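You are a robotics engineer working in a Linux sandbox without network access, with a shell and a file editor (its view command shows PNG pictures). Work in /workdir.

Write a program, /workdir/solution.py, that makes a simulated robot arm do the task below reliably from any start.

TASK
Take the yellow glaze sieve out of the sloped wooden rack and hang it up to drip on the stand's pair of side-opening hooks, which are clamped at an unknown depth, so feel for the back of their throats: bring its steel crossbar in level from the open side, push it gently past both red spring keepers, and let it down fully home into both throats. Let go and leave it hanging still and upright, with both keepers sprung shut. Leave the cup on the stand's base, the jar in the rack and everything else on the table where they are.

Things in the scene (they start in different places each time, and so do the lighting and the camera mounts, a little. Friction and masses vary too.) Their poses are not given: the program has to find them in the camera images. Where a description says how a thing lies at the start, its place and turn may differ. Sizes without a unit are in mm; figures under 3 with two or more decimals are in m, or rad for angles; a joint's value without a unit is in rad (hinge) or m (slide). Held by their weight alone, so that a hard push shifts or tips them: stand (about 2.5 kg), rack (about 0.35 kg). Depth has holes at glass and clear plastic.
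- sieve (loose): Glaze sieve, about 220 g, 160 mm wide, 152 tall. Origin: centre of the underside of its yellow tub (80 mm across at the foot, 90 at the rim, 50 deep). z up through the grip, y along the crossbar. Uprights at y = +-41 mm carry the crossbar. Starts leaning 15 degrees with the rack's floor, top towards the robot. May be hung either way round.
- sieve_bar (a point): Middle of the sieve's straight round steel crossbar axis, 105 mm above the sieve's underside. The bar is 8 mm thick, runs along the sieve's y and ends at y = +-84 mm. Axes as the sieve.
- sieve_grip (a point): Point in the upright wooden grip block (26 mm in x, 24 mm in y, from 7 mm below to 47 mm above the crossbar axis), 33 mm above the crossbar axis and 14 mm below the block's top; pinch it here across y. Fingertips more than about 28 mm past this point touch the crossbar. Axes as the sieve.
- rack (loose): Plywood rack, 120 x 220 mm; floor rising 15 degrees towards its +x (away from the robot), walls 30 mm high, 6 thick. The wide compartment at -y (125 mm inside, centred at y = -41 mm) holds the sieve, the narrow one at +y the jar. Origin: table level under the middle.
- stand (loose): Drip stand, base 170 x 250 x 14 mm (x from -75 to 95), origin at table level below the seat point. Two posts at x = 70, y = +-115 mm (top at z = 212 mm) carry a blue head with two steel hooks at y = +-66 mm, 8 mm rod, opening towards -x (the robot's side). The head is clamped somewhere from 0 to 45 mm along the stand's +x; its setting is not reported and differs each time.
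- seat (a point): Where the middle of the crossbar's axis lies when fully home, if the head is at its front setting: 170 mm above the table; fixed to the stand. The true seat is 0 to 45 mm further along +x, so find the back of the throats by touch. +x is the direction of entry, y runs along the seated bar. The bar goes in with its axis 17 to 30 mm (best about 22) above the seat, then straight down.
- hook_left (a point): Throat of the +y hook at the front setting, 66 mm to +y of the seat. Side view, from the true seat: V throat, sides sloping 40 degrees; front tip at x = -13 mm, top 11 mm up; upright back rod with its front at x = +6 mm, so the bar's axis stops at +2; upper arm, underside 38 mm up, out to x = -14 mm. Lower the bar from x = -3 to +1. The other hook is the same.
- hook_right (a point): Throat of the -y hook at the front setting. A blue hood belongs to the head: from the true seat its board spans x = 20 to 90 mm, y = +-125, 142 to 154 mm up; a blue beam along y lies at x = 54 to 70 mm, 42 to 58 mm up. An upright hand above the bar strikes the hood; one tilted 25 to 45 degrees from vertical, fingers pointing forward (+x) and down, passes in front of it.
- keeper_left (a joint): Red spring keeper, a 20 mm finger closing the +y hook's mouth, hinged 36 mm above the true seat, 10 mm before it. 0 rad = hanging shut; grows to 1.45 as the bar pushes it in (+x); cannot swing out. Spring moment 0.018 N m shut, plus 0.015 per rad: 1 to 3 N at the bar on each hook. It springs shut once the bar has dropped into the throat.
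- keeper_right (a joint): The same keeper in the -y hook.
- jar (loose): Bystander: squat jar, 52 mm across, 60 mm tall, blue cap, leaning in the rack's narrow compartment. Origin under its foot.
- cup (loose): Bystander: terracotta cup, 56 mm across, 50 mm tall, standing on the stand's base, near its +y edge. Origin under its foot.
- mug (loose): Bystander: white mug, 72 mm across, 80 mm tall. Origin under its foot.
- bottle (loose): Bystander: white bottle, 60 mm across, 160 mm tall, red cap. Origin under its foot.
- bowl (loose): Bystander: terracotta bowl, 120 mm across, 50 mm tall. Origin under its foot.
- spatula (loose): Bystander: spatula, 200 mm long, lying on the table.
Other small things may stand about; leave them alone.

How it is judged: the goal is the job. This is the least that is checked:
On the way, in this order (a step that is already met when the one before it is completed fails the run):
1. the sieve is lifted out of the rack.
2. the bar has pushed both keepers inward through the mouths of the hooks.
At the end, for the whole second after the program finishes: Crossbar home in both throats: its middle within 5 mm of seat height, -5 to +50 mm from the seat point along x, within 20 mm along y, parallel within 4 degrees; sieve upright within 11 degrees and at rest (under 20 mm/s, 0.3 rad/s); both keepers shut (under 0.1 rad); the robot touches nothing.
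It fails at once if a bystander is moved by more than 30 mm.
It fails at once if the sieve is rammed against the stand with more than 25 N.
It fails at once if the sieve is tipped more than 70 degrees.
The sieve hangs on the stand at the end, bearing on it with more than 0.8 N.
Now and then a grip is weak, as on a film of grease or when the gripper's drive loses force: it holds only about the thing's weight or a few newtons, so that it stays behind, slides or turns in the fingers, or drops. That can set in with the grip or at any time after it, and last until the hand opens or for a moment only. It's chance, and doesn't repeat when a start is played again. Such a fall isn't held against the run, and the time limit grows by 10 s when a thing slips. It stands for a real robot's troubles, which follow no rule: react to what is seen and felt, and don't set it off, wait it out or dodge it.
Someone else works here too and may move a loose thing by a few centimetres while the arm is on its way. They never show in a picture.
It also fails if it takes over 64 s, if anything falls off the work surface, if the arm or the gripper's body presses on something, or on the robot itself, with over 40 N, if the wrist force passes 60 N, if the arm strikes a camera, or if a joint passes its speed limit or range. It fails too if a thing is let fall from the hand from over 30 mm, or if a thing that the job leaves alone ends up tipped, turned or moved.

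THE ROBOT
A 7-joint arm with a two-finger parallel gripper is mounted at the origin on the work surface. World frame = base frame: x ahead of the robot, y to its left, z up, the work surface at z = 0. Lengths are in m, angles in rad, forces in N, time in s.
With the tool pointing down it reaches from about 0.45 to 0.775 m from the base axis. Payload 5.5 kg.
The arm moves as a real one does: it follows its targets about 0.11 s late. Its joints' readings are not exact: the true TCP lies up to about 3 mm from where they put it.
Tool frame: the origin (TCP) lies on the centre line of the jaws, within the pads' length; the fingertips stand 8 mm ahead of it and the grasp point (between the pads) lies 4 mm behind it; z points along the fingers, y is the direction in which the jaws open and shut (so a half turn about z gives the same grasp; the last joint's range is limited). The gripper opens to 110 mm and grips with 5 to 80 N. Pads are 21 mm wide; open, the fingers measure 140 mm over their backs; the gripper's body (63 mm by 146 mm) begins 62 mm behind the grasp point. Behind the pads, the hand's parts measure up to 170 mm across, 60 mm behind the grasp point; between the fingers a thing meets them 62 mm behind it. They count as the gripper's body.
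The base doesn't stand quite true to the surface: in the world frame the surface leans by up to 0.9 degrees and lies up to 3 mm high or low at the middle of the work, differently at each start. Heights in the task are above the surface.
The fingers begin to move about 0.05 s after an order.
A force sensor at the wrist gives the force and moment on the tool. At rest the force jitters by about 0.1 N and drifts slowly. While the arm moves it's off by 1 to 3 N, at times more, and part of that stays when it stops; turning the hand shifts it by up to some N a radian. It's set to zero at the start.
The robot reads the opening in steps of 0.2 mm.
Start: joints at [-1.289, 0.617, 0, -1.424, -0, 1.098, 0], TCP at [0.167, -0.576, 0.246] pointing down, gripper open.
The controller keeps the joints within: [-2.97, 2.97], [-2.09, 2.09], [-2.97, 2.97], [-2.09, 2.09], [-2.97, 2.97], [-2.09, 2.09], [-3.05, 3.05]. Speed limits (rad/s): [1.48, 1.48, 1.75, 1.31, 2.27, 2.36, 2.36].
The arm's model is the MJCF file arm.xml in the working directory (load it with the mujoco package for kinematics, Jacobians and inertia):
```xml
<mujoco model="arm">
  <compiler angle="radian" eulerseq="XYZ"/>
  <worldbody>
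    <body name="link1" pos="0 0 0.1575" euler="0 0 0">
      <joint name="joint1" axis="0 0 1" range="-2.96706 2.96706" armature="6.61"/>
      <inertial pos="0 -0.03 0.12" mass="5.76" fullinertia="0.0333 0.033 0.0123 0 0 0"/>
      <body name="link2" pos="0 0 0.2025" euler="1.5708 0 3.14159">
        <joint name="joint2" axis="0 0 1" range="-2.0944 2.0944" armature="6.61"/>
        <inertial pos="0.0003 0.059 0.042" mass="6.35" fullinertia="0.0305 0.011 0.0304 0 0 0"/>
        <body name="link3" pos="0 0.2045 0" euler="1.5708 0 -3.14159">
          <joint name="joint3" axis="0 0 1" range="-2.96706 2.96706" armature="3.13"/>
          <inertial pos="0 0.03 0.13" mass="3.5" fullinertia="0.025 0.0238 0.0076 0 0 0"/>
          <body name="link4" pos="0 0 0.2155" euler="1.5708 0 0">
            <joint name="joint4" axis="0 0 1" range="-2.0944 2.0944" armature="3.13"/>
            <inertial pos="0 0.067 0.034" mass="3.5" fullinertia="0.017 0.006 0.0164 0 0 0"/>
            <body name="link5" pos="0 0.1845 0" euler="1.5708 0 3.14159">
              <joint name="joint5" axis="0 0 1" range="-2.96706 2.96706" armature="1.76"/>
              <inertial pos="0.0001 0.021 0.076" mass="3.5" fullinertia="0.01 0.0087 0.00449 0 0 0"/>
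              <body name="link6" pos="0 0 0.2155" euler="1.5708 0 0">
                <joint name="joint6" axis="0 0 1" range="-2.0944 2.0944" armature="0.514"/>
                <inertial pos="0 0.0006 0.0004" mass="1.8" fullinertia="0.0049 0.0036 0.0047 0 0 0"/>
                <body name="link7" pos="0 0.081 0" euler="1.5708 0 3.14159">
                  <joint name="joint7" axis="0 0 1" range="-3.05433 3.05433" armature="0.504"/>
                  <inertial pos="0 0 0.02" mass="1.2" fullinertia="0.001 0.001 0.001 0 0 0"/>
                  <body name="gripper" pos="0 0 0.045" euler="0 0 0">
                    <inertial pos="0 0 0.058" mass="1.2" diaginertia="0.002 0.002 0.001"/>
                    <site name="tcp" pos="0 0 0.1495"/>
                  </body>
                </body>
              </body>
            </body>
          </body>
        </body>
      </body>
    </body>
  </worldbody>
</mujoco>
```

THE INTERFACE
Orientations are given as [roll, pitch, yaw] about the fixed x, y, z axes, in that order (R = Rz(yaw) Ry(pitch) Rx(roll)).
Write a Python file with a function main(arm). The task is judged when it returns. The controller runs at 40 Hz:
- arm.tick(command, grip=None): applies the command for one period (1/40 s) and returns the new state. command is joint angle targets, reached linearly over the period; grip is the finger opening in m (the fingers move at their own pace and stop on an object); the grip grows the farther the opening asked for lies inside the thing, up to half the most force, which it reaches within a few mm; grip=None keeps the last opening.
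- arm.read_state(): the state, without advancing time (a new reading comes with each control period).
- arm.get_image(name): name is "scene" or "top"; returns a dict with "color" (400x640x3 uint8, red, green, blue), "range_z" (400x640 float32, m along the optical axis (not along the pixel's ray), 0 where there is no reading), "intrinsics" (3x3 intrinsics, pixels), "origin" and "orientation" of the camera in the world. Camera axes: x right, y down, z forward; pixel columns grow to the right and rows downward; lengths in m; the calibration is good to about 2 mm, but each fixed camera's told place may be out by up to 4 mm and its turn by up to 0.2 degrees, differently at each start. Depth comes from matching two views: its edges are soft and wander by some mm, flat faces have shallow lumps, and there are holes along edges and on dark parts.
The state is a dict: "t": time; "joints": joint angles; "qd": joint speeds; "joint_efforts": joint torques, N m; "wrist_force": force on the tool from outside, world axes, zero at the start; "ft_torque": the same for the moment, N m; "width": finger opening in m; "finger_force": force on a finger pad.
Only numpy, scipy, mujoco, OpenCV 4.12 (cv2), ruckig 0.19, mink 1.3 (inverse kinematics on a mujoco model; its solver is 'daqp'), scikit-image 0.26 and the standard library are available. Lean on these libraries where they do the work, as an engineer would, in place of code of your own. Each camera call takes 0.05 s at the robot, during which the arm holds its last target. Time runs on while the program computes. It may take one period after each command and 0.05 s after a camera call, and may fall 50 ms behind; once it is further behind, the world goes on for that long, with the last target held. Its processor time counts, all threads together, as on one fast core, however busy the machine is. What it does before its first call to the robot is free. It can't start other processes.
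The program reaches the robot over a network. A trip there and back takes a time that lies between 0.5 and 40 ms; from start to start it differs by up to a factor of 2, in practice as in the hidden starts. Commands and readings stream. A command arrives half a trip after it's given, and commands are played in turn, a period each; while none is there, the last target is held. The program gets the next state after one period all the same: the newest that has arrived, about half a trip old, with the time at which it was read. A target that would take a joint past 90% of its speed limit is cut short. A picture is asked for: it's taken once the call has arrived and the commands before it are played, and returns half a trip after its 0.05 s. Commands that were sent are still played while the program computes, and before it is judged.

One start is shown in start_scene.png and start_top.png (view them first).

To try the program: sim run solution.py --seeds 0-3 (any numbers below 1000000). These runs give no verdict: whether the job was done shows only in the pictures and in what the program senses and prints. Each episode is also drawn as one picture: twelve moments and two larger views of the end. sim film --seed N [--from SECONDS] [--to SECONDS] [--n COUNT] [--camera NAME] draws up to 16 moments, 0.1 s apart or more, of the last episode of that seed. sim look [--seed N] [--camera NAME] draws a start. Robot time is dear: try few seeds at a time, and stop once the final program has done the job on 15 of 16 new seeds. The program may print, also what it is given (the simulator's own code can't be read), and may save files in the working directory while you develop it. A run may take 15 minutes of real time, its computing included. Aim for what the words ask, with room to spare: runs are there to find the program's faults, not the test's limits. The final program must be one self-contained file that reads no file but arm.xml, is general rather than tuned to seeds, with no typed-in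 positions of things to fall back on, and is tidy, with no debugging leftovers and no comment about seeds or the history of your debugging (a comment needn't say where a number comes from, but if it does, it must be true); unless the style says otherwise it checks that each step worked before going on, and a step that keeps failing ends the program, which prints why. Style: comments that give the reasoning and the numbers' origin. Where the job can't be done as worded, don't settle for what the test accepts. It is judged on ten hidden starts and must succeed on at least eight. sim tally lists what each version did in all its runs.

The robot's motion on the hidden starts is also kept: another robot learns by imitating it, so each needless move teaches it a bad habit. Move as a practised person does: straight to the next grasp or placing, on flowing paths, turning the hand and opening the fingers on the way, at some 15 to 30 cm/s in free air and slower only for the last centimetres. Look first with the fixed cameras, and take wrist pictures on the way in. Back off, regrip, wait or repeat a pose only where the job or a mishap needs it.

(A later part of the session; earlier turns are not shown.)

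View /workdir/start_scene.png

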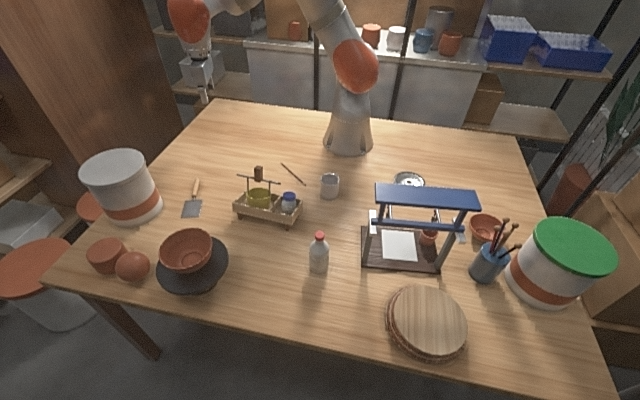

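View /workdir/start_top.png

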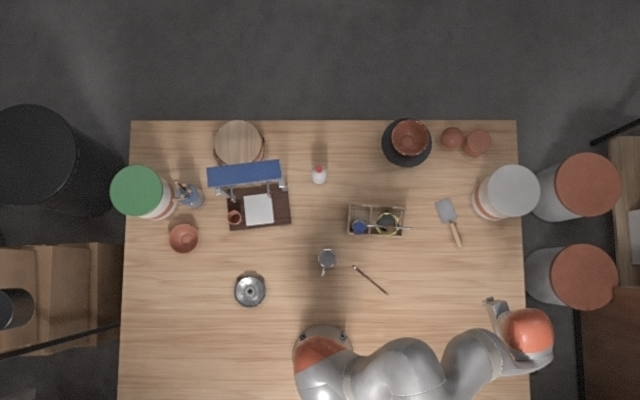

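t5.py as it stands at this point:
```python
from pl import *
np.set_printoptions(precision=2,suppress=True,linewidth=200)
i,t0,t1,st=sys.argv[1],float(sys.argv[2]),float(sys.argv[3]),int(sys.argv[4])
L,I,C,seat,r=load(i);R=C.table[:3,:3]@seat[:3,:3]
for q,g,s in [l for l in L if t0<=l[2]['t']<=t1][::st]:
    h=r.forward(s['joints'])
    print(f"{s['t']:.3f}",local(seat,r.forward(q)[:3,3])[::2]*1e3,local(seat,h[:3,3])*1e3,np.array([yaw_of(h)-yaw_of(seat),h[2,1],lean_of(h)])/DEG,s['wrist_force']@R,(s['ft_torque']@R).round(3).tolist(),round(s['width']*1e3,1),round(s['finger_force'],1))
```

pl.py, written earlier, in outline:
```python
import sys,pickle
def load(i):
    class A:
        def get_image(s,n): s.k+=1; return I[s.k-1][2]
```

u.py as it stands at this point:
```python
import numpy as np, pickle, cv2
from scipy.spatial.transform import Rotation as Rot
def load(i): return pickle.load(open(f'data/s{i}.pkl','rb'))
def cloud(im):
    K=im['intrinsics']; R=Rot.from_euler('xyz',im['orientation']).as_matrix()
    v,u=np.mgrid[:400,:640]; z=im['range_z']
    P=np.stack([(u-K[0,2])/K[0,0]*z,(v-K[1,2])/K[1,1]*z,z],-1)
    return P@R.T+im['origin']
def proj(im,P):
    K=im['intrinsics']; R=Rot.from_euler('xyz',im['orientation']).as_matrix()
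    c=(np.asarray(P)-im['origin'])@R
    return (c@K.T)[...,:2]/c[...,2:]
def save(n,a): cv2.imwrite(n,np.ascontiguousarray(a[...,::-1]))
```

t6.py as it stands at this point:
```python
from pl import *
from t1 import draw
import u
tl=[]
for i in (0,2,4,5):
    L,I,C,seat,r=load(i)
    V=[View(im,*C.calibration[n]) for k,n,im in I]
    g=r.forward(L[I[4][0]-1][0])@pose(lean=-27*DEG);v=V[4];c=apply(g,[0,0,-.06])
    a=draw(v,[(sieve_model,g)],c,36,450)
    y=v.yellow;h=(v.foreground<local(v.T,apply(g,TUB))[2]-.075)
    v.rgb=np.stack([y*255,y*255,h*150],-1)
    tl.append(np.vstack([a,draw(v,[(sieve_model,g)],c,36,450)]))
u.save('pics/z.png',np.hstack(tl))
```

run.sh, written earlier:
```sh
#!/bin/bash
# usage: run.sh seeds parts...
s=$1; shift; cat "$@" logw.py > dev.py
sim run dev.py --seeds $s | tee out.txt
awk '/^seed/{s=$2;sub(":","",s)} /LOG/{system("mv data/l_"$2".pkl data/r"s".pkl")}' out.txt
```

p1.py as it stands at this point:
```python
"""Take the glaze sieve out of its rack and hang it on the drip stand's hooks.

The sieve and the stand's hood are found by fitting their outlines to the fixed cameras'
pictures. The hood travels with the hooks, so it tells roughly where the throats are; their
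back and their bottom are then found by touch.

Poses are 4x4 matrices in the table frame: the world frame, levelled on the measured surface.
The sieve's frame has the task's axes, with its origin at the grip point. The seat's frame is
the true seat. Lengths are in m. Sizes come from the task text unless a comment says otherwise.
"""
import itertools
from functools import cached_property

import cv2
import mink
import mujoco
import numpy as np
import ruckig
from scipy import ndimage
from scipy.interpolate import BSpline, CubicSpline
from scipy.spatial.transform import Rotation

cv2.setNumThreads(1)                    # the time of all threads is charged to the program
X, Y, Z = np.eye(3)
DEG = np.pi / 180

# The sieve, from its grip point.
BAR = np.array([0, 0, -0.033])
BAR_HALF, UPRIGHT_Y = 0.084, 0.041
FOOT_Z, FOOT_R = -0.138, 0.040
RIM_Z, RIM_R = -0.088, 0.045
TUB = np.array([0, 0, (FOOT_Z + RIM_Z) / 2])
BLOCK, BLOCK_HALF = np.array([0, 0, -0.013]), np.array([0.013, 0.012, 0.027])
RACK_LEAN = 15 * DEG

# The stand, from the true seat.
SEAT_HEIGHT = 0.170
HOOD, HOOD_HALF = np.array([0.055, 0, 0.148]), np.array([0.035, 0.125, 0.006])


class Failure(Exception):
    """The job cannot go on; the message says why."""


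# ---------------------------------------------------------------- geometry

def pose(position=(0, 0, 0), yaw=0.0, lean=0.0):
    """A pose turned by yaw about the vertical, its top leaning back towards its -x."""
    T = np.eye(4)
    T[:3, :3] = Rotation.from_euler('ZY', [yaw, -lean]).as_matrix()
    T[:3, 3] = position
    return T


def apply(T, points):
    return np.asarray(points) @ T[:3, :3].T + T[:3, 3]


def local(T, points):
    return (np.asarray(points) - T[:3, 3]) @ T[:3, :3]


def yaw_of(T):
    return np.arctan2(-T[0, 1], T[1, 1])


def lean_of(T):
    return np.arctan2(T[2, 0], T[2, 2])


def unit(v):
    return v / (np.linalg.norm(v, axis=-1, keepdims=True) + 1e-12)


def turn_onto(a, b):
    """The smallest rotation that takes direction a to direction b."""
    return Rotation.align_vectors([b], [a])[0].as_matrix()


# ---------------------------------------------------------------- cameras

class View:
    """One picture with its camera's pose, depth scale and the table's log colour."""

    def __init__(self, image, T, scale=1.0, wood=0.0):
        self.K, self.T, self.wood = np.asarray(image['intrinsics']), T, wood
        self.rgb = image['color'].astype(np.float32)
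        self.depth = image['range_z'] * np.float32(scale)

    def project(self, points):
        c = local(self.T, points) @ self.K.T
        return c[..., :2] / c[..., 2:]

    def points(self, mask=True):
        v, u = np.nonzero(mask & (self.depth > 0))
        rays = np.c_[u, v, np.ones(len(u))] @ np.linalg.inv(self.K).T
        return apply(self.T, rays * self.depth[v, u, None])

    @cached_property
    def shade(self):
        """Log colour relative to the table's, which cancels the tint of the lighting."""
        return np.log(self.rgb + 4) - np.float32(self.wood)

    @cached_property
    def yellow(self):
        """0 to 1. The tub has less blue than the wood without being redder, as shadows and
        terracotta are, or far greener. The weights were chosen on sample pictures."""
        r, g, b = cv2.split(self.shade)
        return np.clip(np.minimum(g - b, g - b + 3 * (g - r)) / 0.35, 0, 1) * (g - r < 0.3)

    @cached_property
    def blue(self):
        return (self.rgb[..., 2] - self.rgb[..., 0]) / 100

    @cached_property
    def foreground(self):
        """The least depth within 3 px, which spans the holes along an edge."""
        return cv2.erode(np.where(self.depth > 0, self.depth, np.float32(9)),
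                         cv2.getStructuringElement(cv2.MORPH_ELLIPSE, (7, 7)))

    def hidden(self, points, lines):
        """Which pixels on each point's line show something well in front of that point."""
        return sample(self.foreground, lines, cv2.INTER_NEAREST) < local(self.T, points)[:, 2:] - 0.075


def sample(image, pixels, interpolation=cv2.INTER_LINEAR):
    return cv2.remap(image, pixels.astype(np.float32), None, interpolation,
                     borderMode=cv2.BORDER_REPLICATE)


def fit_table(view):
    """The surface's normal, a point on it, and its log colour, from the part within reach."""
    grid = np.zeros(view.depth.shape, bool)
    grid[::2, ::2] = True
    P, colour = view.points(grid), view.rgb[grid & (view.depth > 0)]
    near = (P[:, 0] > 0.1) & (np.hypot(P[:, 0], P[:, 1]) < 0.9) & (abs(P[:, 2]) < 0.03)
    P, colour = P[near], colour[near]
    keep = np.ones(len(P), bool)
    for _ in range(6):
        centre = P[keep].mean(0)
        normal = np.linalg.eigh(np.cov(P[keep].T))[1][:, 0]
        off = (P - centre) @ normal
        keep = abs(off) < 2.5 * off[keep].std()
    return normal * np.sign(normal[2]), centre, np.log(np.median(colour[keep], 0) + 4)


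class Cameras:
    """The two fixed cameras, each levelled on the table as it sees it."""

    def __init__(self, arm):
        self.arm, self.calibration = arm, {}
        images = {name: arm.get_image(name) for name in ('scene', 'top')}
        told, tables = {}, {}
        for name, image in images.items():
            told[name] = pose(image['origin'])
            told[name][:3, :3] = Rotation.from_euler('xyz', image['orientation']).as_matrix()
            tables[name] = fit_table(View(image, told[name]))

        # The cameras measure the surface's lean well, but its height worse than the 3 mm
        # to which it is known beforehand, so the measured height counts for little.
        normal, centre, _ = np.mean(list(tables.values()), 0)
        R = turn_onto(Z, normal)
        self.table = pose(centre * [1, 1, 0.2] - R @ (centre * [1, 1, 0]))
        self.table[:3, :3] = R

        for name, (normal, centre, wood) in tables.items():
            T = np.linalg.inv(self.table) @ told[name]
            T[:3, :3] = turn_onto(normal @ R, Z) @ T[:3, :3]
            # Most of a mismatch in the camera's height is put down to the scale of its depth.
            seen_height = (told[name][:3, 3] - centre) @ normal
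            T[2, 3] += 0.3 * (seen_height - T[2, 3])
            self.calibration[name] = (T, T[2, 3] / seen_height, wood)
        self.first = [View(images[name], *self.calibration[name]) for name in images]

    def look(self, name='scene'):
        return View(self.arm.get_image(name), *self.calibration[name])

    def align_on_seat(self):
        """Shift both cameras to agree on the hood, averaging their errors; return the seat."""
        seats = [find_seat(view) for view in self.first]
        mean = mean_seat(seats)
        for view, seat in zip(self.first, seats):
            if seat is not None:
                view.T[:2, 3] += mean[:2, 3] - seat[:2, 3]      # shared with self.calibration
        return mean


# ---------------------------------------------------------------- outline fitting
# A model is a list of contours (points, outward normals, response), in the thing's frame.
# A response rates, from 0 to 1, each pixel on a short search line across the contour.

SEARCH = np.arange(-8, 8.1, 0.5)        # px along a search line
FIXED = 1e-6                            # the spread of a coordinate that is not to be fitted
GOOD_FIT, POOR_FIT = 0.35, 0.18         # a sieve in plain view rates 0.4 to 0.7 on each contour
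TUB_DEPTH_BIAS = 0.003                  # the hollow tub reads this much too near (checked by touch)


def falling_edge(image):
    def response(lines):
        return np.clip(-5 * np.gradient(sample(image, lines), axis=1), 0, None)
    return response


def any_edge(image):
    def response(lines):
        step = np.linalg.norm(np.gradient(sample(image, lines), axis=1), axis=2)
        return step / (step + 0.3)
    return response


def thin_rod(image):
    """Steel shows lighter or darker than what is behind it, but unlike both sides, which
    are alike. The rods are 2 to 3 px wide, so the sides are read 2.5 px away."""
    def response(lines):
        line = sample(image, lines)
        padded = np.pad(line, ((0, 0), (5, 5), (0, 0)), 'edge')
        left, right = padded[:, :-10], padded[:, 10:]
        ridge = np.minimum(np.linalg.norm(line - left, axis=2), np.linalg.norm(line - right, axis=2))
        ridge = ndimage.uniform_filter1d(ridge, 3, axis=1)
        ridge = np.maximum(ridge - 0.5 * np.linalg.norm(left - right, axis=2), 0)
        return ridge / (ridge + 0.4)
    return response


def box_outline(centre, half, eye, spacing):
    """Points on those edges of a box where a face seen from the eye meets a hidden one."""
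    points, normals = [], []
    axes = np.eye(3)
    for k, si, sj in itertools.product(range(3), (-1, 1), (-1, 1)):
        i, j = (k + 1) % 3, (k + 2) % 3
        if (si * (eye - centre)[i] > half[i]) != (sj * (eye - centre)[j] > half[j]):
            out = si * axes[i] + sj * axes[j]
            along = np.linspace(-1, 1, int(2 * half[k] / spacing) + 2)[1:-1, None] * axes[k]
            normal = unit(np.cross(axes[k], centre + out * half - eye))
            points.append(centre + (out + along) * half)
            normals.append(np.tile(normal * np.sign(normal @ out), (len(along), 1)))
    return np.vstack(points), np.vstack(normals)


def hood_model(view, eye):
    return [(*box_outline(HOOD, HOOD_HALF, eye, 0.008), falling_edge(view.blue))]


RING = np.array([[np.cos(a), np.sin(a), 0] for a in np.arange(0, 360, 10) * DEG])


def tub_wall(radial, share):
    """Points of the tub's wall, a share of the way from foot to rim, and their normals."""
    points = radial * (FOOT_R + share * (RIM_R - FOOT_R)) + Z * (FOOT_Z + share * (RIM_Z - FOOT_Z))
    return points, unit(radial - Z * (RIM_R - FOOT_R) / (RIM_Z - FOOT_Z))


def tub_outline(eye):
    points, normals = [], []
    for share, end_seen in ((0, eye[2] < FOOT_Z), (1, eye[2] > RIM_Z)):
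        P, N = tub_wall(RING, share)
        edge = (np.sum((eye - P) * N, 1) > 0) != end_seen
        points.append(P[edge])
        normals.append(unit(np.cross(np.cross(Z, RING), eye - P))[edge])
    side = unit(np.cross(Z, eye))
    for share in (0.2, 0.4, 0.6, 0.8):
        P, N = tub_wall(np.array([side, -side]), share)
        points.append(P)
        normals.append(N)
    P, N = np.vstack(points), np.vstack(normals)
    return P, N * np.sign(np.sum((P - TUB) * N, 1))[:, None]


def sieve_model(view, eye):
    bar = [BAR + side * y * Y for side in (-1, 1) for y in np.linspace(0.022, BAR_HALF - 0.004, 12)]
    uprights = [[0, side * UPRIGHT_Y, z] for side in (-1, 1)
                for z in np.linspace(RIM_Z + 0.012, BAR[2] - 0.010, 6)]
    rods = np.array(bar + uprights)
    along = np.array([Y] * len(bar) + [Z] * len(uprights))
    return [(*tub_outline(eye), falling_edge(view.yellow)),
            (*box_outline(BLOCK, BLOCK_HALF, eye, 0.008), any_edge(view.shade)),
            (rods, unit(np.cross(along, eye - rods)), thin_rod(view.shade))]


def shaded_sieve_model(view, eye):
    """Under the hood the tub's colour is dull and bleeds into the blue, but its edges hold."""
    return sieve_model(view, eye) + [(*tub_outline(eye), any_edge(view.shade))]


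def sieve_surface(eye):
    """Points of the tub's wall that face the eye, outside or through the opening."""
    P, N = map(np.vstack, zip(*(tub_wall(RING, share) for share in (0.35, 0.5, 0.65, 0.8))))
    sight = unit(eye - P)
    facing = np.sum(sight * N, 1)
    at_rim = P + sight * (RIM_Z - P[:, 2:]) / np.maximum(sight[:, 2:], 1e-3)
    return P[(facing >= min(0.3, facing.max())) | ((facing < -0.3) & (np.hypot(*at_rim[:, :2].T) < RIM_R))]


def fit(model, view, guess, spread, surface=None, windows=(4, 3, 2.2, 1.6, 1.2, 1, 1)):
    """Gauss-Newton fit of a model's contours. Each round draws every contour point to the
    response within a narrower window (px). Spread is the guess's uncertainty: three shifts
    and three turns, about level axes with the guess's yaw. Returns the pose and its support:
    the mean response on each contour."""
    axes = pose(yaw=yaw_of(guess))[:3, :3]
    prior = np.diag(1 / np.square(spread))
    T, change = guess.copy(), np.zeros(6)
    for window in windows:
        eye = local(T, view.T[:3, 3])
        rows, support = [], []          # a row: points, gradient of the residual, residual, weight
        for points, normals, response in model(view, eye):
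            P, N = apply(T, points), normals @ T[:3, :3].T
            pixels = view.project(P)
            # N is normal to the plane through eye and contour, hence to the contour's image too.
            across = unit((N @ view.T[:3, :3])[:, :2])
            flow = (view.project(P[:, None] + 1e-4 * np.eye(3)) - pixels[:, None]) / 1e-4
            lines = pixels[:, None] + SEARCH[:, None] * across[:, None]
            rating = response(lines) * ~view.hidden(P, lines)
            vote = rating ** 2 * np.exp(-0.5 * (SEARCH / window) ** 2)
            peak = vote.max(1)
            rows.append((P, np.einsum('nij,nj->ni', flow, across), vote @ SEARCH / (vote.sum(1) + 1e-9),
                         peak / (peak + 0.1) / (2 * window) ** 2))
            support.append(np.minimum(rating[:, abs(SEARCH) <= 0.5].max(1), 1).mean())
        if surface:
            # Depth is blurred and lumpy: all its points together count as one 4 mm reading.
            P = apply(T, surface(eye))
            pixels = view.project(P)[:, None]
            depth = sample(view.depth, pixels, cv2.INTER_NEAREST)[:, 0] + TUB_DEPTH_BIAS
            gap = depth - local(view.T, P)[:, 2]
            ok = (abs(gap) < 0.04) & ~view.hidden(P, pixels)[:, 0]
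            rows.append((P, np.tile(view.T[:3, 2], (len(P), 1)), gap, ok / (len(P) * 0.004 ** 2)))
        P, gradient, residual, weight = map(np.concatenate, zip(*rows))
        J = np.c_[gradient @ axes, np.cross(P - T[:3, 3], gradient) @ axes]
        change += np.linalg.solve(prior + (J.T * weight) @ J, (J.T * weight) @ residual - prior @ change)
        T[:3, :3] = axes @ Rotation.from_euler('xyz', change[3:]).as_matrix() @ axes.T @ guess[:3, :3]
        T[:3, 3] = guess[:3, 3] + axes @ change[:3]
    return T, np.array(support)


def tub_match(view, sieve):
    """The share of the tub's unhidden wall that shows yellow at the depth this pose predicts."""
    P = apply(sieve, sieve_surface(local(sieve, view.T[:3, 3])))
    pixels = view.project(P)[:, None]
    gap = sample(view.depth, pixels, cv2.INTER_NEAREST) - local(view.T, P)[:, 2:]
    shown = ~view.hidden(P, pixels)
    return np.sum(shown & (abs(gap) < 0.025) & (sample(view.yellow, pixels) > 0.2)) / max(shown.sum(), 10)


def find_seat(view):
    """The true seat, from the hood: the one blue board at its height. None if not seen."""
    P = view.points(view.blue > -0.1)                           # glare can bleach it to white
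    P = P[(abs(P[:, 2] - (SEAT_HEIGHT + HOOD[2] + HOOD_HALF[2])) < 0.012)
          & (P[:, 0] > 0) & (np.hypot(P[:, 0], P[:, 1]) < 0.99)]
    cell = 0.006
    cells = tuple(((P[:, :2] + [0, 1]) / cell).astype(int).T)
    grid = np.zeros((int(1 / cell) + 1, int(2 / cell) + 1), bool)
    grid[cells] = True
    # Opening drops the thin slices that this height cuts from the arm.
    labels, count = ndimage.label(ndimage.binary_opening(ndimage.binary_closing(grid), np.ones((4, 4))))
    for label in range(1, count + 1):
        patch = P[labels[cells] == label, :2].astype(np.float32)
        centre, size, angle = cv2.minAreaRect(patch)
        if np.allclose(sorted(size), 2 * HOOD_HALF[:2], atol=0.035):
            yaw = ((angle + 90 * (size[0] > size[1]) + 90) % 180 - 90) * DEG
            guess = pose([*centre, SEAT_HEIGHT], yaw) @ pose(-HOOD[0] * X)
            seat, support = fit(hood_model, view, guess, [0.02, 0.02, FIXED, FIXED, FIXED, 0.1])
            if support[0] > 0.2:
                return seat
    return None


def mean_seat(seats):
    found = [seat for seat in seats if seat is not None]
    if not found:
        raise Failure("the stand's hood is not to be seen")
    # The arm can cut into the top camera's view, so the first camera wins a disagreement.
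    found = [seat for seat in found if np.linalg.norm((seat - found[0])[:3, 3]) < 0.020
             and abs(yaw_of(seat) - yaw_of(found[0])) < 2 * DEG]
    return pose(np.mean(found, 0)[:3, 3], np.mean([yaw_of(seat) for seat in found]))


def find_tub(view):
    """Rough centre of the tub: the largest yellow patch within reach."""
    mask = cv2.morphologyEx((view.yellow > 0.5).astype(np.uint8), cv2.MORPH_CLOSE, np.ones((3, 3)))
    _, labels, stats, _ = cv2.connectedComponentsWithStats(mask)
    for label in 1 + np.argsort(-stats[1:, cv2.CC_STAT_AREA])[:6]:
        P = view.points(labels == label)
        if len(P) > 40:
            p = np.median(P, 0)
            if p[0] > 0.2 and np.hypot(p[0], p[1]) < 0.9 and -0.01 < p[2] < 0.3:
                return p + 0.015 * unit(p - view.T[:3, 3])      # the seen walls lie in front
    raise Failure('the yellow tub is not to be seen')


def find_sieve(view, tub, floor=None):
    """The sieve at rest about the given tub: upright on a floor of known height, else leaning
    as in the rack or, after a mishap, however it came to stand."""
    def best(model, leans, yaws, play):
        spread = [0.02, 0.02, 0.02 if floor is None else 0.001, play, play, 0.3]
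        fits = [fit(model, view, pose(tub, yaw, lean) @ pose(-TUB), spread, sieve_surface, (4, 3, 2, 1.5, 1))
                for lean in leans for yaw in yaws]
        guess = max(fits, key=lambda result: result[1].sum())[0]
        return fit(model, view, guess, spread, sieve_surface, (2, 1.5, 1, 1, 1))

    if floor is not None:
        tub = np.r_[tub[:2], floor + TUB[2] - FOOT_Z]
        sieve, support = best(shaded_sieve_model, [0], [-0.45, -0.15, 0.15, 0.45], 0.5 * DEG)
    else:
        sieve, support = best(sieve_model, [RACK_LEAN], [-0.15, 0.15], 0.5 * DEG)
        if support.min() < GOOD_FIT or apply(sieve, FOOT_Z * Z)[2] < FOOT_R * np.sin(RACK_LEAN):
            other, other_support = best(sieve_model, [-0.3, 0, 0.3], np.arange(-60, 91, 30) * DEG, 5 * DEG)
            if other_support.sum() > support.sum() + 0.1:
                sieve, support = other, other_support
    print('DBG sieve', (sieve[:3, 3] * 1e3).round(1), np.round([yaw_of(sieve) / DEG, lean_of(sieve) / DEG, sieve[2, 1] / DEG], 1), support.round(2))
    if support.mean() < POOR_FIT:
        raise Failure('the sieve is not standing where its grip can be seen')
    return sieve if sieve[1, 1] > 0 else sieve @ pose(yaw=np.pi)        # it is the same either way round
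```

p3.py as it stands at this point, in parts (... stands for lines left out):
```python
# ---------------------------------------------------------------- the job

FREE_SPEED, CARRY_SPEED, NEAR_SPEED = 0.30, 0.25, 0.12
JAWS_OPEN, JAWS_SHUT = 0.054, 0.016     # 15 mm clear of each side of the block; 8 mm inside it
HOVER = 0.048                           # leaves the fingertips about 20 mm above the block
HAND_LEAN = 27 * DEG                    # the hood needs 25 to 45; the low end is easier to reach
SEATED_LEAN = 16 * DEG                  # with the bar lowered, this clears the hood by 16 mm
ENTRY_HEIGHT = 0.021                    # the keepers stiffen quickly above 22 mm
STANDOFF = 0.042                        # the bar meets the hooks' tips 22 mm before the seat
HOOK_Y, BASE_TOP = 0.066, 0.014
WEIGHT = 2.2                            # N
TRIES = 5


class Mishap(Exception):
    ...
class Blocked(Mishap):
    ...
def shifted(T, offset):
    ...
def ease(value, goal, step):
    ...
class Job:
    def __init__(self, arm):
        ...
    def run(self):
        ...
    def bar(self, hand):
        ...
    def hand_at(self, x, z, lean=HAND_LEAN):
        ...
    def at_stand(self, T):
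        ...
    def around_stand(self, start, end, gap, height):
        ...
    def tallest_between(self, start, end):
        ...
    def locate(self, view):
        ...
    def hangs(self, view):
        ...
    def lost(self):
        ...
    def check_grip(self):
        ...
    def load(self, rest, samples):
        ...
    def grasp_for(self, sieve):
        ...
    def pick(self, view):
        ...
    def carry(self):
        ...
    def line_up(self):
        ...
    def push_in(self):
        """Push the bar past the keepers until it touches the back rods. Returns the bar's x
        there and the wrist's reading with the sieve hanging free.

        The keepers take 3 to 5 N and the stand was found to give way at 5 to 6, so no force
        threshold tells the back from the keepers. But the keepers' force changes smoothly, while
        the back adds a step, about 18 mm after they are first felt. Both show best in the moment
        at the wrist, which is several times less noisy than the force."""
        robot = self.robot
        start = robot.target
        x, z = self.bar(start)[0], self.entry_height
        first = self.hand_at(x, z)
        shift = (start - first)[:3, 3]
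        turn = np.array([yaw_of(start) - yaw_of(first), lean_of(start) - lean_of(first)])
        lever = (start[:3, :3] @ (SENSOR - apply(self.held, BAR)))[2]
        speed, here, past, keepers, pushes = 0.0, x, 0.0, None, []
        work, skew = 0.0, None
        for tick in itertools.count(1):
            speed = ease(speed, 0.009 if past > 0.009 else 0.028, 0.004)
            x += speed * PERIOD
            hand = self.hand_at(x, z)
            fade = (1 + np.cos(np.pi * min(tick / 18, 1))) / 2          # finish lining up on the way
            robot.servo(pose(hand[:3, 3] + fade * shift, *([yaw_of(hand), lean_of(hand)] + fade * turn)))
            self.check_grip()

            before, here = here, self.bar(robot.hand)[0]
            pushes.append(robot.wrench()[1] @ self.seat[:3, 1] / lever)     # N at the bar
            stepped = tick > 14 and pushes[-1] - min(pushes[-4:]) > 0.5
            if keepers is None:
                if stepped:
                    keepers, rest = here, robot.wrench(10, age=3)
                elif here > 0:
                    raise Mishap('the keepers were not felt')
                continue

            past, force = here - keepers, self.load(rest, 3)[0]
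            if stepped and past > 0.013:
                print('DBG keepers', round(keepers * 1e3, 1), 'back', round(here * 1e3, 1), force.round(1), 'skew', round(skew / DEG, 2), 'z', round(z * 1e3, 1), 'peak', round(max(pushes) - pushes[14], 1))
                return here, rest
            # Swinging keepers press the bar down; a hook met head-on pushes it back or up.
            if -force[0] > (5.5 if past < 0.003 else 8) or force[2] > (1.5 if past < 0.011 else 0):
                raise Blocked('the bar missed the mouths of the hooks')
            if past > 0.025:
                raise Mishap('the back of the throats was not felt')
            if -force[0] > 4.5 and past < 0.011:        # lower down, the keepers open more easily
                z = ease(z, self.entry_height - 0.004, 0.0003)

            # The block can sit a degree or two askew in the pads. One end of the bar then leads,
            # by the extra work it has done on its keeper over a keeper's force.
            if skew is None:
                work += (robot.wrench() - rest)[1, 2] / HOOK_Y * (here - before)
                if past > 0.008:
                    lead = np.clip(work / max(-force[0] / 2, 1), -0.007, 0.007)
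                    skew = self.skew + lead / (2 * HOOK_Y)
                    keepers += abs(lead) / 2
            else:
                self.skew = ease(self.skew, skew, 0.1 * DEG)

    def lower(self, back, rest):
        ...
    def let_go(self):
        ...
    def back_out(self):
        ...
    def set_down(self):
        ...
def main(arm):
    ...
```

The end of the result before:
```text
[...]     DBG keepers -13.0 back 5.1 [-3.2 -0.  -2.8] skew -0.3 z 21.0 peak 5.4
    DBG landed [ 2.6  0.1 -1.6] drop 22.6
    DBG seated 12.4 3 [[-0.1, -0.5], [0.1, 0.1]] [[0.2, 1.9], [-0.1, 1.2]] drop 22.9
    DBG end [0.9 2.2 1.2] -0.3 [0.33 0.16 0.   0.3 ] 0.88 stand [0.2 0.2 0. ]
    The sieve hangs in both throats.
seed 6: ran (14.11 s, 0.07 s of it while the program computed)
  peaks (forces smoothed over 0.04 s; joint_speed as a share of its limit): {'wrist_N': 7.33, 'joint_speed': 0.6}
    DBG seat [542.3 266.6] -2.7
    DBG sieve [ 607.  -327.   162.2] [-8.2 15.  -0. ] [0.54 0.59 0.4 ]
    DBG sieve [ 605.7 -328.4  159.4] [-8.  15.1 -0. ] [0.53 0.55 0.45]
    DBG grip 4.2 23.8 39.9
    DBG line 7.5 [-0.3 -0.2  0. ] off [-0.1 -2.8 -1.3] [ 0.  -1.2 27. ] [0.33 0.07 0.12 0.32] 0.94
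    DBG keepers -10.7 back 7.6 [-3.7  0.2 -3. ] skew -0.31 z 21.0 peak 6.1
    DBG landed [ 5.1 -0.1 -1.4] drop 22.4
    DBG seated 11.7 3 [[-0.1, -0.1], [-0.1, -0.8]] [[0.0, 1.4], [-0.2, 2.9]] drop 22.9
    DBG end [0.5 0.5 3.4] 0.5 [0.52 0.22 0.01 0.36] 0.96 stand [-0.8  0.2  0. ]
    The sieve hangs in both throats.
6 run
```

```bash
cd /workdir; sed -i 's/^TUB_DEPTH_BIAS = 0.003 /TUB_DEPTH_BIAS = 0.005 /' p1.py; sed -i 's/^ENTRY_HEIGHT = 0.021 /ENTRY_HEIGHT = 0.020 /; s/elif here > 0:/elif here > 0.002:/' p3.py; bash run.sh 7-16 p1.py p2.py p3.py | grep -v -E "drawn|LOG|printed"
```

```text
seed 7: ran (16.51 s, 0.12 s of it while the program computed)
  peaks (forces smoothed over 0.04 s; joint_speed as a share of its limit): {'wrist_N': 7.88, 'joint_speed': 0.45}
    DBG seat [ 574.6 -171.4] -6.5
    DBG sieve [583.5 224.5 159.9] [ 7.5 15.3  0.2] [0.63 0.52 0.61]
    DBG sieve [583.  224.1 159.6] [ 6.8 15.2  0.1] [0.59 0.51 0.56]
    DBG grip 5.3 24.2 39.4
    DBG line 7.7 [ 1.1 -2.4  0. ] off [-1.1  2.3  1.5] [13.5 11.8 27. ] [0.29 0.   0.12 0.31] 0.9
    DBG keepers -12.9 back 5.1 [-2.9  0.1 -2.7] skew 0.29 z 20.0 peak 4.5
    DBG landed [2.8 0.3 8.8] drop 11.2
    DBG seated 14.1 3 [[-0.2, -8.5], [-0.1, -7.1]] [[0.2, 1.8], [-0.2, 2.0]] drop 20.9
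    DBG end [-1.8  0.5  4.4] 0.1 [0.39 0.25 0.04 0.3 ] 0.93 stand [ 0.5 -2.6 -0. ]
    The sieve hangs in both throats.
seed 8: ran (14.37 s, 0.11 s of it while the program computed)
  peaks (forces smoothed over 0.04 s; joint_speed as a share of its limit): {'wrist_N': 6.18, 'joint_speed': 0.61}
    DBG seat [579.7 264.6] 6.3
    DBG sieve [ 586.6 -229.8  161.4] [-0.9 15.1 -0.1] [0.57 0.52 0.51]
    DBG sieve [ 585.4 -230.3  160.5] [-0.7 15.1 -0.1] [0.63 0.57 0.52]
    DBG grip 4.5 23.8 39.8
    DBG line 7.7 [ 1.5 -0.5  0. ] off [-0.3 -4.  -2.3] [ 0.  -2.2 27. ] [0.39 0.1  0.1  0.25] 0.97
    DBG keepers -14.6 back 3.7 [-3.5 -0.2 -2.6] skew 0.23 z 20.0 peak 4.9
    DBG landed [ 1.2 -0.  -1.6] drop 21.6
    DBG seated 12.0 3 [[-0.3, 0.1], [1.0, -1.2]] [[-0.2, 2.6], [-0.2, 2.0]] drop 22.2
    DBG end [-0.1 -0.6  0.3] -0.9 [0.51 0.3  0.01 0.29] 0.97 stand [ 0.8 -0.1  0. ]
    The sieve hangs in both throats.
seed 9: ran (9.74 s, 0.28 s of it while the program computed)
  peaks (forces smoothed over 0.04 s; joint_speed as a share of its limit): {'wrist_N': 11.41, 'joint_speed': 0.48}
    DBG seat [ 584.3 -171. ] 6.4
    DBG sieve [601.5 144.4 159.5] [ 7.7 15.1 -0. ] [0.54 0.53 0.52]
    DBG sieve [601.4 144.6 159.9] [ 7.1 15.1 -0. ] [0.55 0.57 0.54]
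    DBG grip 5.2 24.0 39.8
    7.0 s: the sieve met something on its way to the hooks
    DBG end [  4.    0.2 -20.7] 4.5 [0.   0.2  0.01 0.27] 0.0 stand [  6.7 -16.    0. ]
    DBG sieve [ 377.2 -206.2  171.6] [ 1. 15.  0.] [0.14 0.02 0.  ]
    Stopped: the sieve is not standing where its grip can be seen.
seed 10: ran (14.3 s, 0.11 s of it while the program computed)
  peaks (forces smoothed over 0.04 s; joint_speed as a share of its limit): {'wrist_N': 10.86, 'joint_speed': 0.6}
    DBG seat [ 592.9 -212.7] 2.0
    DBG sieve [484.1 148.3 162.5] [-16.9  15.2   0.1] [0.39 0.42 0.54]
    DBG sieve [482.1 148.3 162.2] [-16.5  15.1   0. ] [0.41 0.39 0.46]
    DBG grip 5.0 23.8 39.9
    DBG line 7.4 [ 5.5 -7.3  0. ] off [-1.1  2.8 -0.9] [17.9 16.7 27. ] [0.24 0.   0.12 0.29] 0.77
    DBG keepers -13.0 back 5.0 [-3.  -0.1 -2.7] skew 0.38 z 20.0 peak 5.4
    DBG landed [2.5 0.1 2.1] drop 17.9
    DBG seated 11.9 3 [[-0.3, -1.4], [-0.2, -0.0]] [[-0.4, 2.8], [-0.4, 2.1]] drop 18.6
    DBG end [-1.1  1.4  2.5] -0.3 [0.38 0.24 0.04 0.3 ] 0.92 stand [ 4.6 -8.2  0. ]
    The sieve hangs in both throats.
seed 11: ran (13.43 s, 0.1 s of it while the program computed)
  peaks (forces smoothed over 0.04 s; joint_speed as a share of its limit): {'wrist_N': 6.38, 'joint_speed': 0.6}
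    DBG seat [512.5 192.2] -11.0
    DBG sieve [ 495.5 -204.7  161.1] [ 0.6 15.1  0. ] [0.53 0.59 0.39]
    DBG sieve [ 495.7 -204.2  161. ] [ 0.7 15.  -0. ] [0.51 0.64 0.39]
    DBG grip 4.0 24.0 39.6
    DBG line 6.8 [ 1.2 -0.1  0. ] off [-0.  -6.  -6.1] [14.2 11.5 27. ] [0.44 0.17 0.25 0.37] 0.96
    DBG keepers -18.0 back 0.6 [-2.3 -0.3 -2.8] skew 0.12 z 20.0 peak 4.0
    DBG landed [-1.8 -0.2  4.1] drop 15.9
    DBG seated 11.0 3 [[1.5, -0.9], [1.8, -1.2]] [[0.0, 2.0], [-0.2, 3.0]] drop 17.2
    DBG end [-0.9  0.4  2.7] -0.5 [0.65 0.31 0.01 0.42] 0.93 stand [ 0.4  0.1 -0. ]
    The sieve hangs in both throats.
seed 12: ran (18.54 s, 0.08 s of it while the program computed)
  peaks (forces smoothed over 0.04 s; joint_speed as a share of its limit): {'wrist_N': 6.28, 'joint_speed': 0.62}
    DBG seat [ 534.8 -216.6] -7.4
    DBG sieve [536.9 227.  160. ] [-7.1 15.1 -0.1] [0.65 0.54 0.51]
    DBG sieve [536.7 227.1 159.7] [-7.4 15.1 -0.1] [0.65 0.58 0.52]
    DBG grip 5.6 23.8 40.0
    6.2 s: the sieve slipped out of the fingers
    DBG end [-0.8 -3.8  7.1] -0.2 [0.   0.03 0.02 0.04] 0.0 stand [ 0.8 -0.3 -0. ]
    DBG sieve [535.9 227.6 160. ] [-7.8 15.1 -0.1] [0.63 0.57 0.53]
    DBG sieve [536.4 227.5 160.4] [-8.  15.1 -0.1] [0.64 0.58 0.53]
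    DBG grip 9.0 23.8 40.0
    DBG line 12.0 [-0.4  0.3  0. ] off [-0.3  3.7  2.4] [ 0.  -1.5 27. ] [0.16 0.03 0.07 0.13] 0.9
    DBG keepers -12.4 back 5.8 [-3.7 -0.2 -2.1] skew -0.01 z 20.0 peak 5.9
    DBG landed [ 3.3  0.  -1.1] drop 21.1
    DBG seated 16.1 3 [[-0.3, -0.4], [-0.2, -0.1]] [[-0.4, 3.1], [-0.4, 2.0]] drop 21.4
    DBG end [-0.7 -1.6  2.6] 0.5 [0.44 0.13 0.01 0.24] 0.86 stand [ 0.1  0.3 -0. ]
    The sieve hangs in both throats.
seed 13: ran (14.29 s, 0.11 s of it while the program computed)
  peaks (forces smoothed over 0.04 s; joint_speed as a share of its limit): {'wrist_N': 6.42, 'joint_speed': 0.61}
    DBG seat [ 561.4 -182.4] -5.4
    DBG sieve [506.4 230.2 161.1] [-5.6 15.2  0.1] [0.5  0.64 0.5 ]
    DBG sieve [506.9 230.2 161. ] [-6.2 15.2  0.1] [0.5  0.58 0.5 ]
    DBG grip 5.6 23.8 39.9
    DBG line 8.2 [0.  0.1 0. ] off [-0.2  5.1 -1.5] [ 3.8 -4.1 27. ] [0.19 0.06 0.1  0.19] 0.98
    DBG keepers -8.5 back 9.6 [-2.4 -0.1 -2.7] skew 0.14 z 20.0 peak 4.6
    DBG landed [7.1 0.  0.9] drop 19.1
    DBG seated 11.9 3 [[0.1, -0.2], [0.1, 0.0]] [[0.2, 1.8], [-0.2, 2.7]] drop 19.3
    DBG end [-0.4 -1.8  2.8] 0.2 [0.49 0.17 0.   0.31] 0.97 stand [ 0.3 -0.2  0. ]
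    The sieve hangs in both throats.
seed 14: ran (15.37 s, 0.11 s of it while the program computed)
  peaks (forces smoothed over 0.04 s; joint_speed as a share of its limit): {'wrist_N': 9.77, 'joint_speed': 0.47}
    DBG seat [ 564.3 -275.1] 8.3
    DBG sieve [519.9 152.  159.7] [ 5.6 15.1  0. ] [0.39 0.51 0.54]
    DBG sieve [520.7 152.  160.5] [ 5.6 15.1  0.1] [0.41 0.54 0.55]
    DBG grip 5.2 24.0 39.6
    DBG line 7.8 [  9.8 -23.2   0. ] off [-0.5  5.5  1.7] [18.6 14.5 27. ] [0.15 0.06 0.16 0.15] 0.78
    DBG keepers -12.4 back 5.6 [-3.1  0.2 -2.5] skew 0.37 z 20.0 peak 5.3
    DBG landed [ 3.2  0.  -0.4] drop 20.4
    DBG seated 13.0 3 [[0.7, -1.9], [0.5, -0.5]] [[-0.1, 1.8], [0.0, 2.4]] drop 21.6
    DBG end [ 0.5  3.1 -0.8] -1.4 [0.3  0.26 0.03 0.31] 0.88 stand [ 10.  -23.8  -0. ]
    The sieve hangs in both throats.
seed 15: ran (13.12 s, 0.08 s of it while the program computed)
  peaks (forces smoothed over 0.04 s; joint_speed as a share of its limit): {'wrist_N': 7.44, 'joint_speed': 0.6}
    DBG seat [580.8 264.1] -10.8
    DBG sieve [ 474.9 -251.8  161.4] [-4.4 15.1 -0. ] [0.5  0.39 0.45]
    DBG sieve [ 473.4 -252.9  161.6] [-4.6 15.  -0. ] [0.56 0.37 0.45]
    DBG grip 3.8 24.0 39.7
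    DBG line 6.9 [1.4 0.3 0. ] off [-1.  -0.6  0.4] [12.7 12.  27. ] [0.47 0.15 0.2  0.4 ] 0.96
    DBG keepers -17.5 back 0.9 [-3.   0.3 -2.7] skew 0.08 z 20.0 peak 4.9
    DBG landed [-1.6 -0.  -0.4] drop 20.4
    DBG seated 10.7 3 [[0.5, -1.0], [0.2, -0.5]] [[-0.3, 2.6], [0.2, 1.3]] drop 21.0
    DBG end [0.4 0.1 1. ] -1.2 [0.54 0.34 0.   0.37] 0.98 stand [ 0.2  0.4 -0. ]
    The sieve hangs in both throats.
seed 16: ran (14.56 s, 0.05 s of it while the program computed)
  peaks (forces smoothed over 0.04 s; joint_speed as a share of its limit): {'wrist_N': 6.93, 'joint_speed': 0.43}
    DBG seat [ 612.1 -321.7] -3.7
    DBG sieve [495.2 198.9 161.3] [13.2 15.1 -0.1] [0.54 0.59 0.58]
    DBG sieve [495.  198.9 161.3] [12.6 15.1 -0.1] [0.54 0.61 0.59]
    DBG grip 5.3 23.8 39.9
    DBG line 8.2 [-0.1  0.   0. ] off [-0.3  3.  -0.6] [18.8 11.7 27. ] [0.25 0.   0.2  0.15] 0.67
    DBG keepers -10.3 back 7.8 [-2.6 -0.1 -2.5] skew 0.3 z 20.0 peak 4.8
    DBG landed [5.3 0.  1.6] drop 18.4
    DBG seated 12.2 3 [[-0.2, -0.6], [0.1, -0.3]] [[-0.4, 2.5], [0.3, 1.7]] drop 18.8
    DBG end [-0.7  0.5  3.6] 0.7 [0.37 0.19 0.03 0.24] 0.89 stand [ 0.3  0.1 -0. ]
    The sieve hangs in both throats.
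10 run
```

```bash
cd /workdir; python pl.py 9:5:8.5 14:5:8.5 12:5:10; sim film --seed 14 --from 6.2 --to 7.6 --n 6 --camera top; sim film --seed 9 --from 6.5 --to 7.4 --n 4 --camera scene;  python t5.py 9 6.6 7.1 2 | cut -c1-140; python t5.py 14 6.6 7.4 2 | cut -c1-140; cat > t6.py <<'E'
from pl import *
import u
tl=[]
for i in (9,14,10,7,0,2,4,16):
    L,I,C,seat,r=load(i);v=C.first[1]
    g=np.stack(np.meshgrid(np.linspace(.1,-.14,300),np.linspace(.18,-.18,450),[.04],indexing='ij'),-1)[:,:,0]
    im=sample(v.rgb,v.project(apply(seat,g)),2).clip(0,255).astype('uint8')
    for x in (0,-.05,-.1): im[int((.1-x)/.24*300),::6]=255,0,255
    for y in (.125,-.125): im[::6,int((.18-y)/.36*450)]=255,0,255
    tl.append(im)
u.save('pics/z.png',np.vstack([np.hstack(tl[:4]),np.hstack(tl[4:])]))
E
python t6.py; ls -t pics | head -4
```

View /workdir/pics/p.png

View /workdir/pics/z.png

```text
picture: /workdir/pics/part_1_14.png
picture: /workdir/pics/part_2_9.png
6.608 [-47.66  75.24] [-44.03 161.23  78.88] [ 0.33  0.02 25.39] [-0.67  1.8  -2.89] [-0.01, 0.823, 0.011] 24.0 39.8
6.658 [-48.8   73.28] [-45.84 149.05  77.  ] [ 0.3   0.02 25.46] [-1.3   2.91 -1.68] [-0.006, 0.831, 0.009] 24.0 39.8
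6.708 [-49.69  71.29] [-47.3  136.81  75.09] [ 0.26  0.02 25.54] [-0.37  1.35 -2.2 ] [-0.006, 0.829, 0.001] 24.0 39.8
6.758 [-50.37  69.25] [-48.48 124.56  73.11] [ 0.23  0.02 25.63] [-0.59  1.11 -2.3 ] [-0.009, 0.836, 0.006] 24.0 39.8
6.808 [-50.85  67.19] [-49.39 112.28  71.14] [ 0.2   0.02 25.73] [-0.69  1.64 -1.59] [-0.013, 0.816, 0.004] 24.0 39.8
6.858 [-51.16  65.1 ] [-50.08  99.98  69.14] [ 0.17  0.02 25.85] [-0.49  1.31 -1.94] [-0.009, 0.83, 0.003] 24.0 39.8
6.908 [-51.31  62.98] [-50.96  88.55  66.75] [ 0.21  0.1  25.87] [-7.2  12.27 -5.79] [2.184, 2.713, 0.922] 24.0 40.1
6.958 [-51.31  61.65] [-51.43  76.4   64.53] [ 0.17  0.11 25.97] [-3.11  7.65 -5.41] [1.98, 1.797, 1.0] 24.0 40.1
7.008 [-51.31  61.38] [-51.57  65.95  62.82] [ 0.11  0.09 26.1 ] [-1.91  1.88 -7.05] [0.677, 1.735, 0.4] 23.8 39.9
7.058 [-51.31  61.38] [-51.6   59.02  61.9 ] [ 0.03  0.05 26.22] [-1.15 -0.3  -5.55] [0.327, 1.544, 0.215] 23.8 39.9
6.608 [-43.    85.06] [-38.52 248.58  87.08] [-1.57  0.01 20.84] [ 0.87 -0.08 -1.63] [0.028, 0.78, 0.013] 24.0 39.6
6.658 [-44.71  83.79] [-40.72 236.39  86.01] [-1.49  0.02 21.01] [ 1.31  0.21 -1.45] [0.03, 0.788, 0.016] 24.0 39.6
6.708 [-46.22  82.42] [-42.67 224.14  84.83] [-1.42  0.02 21.22] [ 0.28  1.74 -2.42] [0.033, 0.797, 0.009] 24.0 39.6
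6.758 [-47.54  80.96] [-44.41 211.87  83.53] [-1.34  0.03 21.41] [ 0.51  0.83 -2.83] [0.023, 0.8, 0.005] 24.0 39.6
6.808 [-48.7   79.42] [-45.95 199.58  82.19] [-1.27  0.03 21.6 ] [ 0.17  0.41 -4.23] [0.039, 0.813, 0.008] 24.0 39.6
6.858 [-49.71  77.8 ] [-47.26 187.26  80.77] [-1.19  0.03 21.81] [-0.35 -0.63 -3.41] [0.018, 0.819, 0.008] 24.0 39.6
6.908 [-50.56  76.11] [-48.42 174.93  79.25] [-1.12  0.03 22.03] [ 0.01  0.33 -3.53] [0.02, 0.817, 0.007] 24.0 39.6
6.958 [-51.28  74.36] [-49.42 162.62  77.64] [-1.04  0.03 22.27] [ 0.25  0.89 -3.2 ] [0.017, 0.83, 0.013] 24.0 39.6
7.008 [-51.87  72.54] [-50.28 150.3   75.97] [-0.96  0.03 22.54] [-0.26  0.69 -3.16] [0.023, 0.839, 0.006] 24.0 39.6
7.058 [-52.34  70.67] [-51.   137.98  74.22] [-0.89  0.03 22.82] [-0.01  0.06 -2.76] [0.019, 0.848, 0.001] 24.0 39.6
7.108 [-52.69  68.75] [-51.59 125.67  72.42] [-0.81  0.03 23.11] [ 0.05  0.26 -2.63] [0.02, 0.861, 0.009] 24.0 39.6
7.158 [-52.93  66.77] [-52.06 113.34  70.56] [-0.74  0.03 23.43] [ 1.22 -0.42 -3.1 ] [0.007, 0.872, 0.006] 24.0 39.6
7.208 [-53.07  64.75] [-52.42 101.04  68.64] [-0.66  0.03 23.76] [ 0.77  0.37 -2.61] [0.009, 0.882, 0.013] 24.0 39.6
7.258 [-53.11  62.68] [-52.85  89.24  66.49] [-0.55  0.1  24.06] [-1.55 12.31 -7.02] [3.447, 2.092, 1.548] 24.0 40.1
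7.308 [-53.07  60.57] [-53.17  77.3   64.21] [-0.45  0.15 24.38] [-3.55  5.25 -6.48] [1.381, 2.282, 0.617] 23.8 40.0
7.358 [-52.94  58.49] [-53.18  65.03  62.15] [-0.37  0.15 24.76] [-0.4   5.96 -6.68] [1.529, 1.815, 0.874] 24.0 40.0
z.png
part_2_9.png
part_1_14.png
p.png
```

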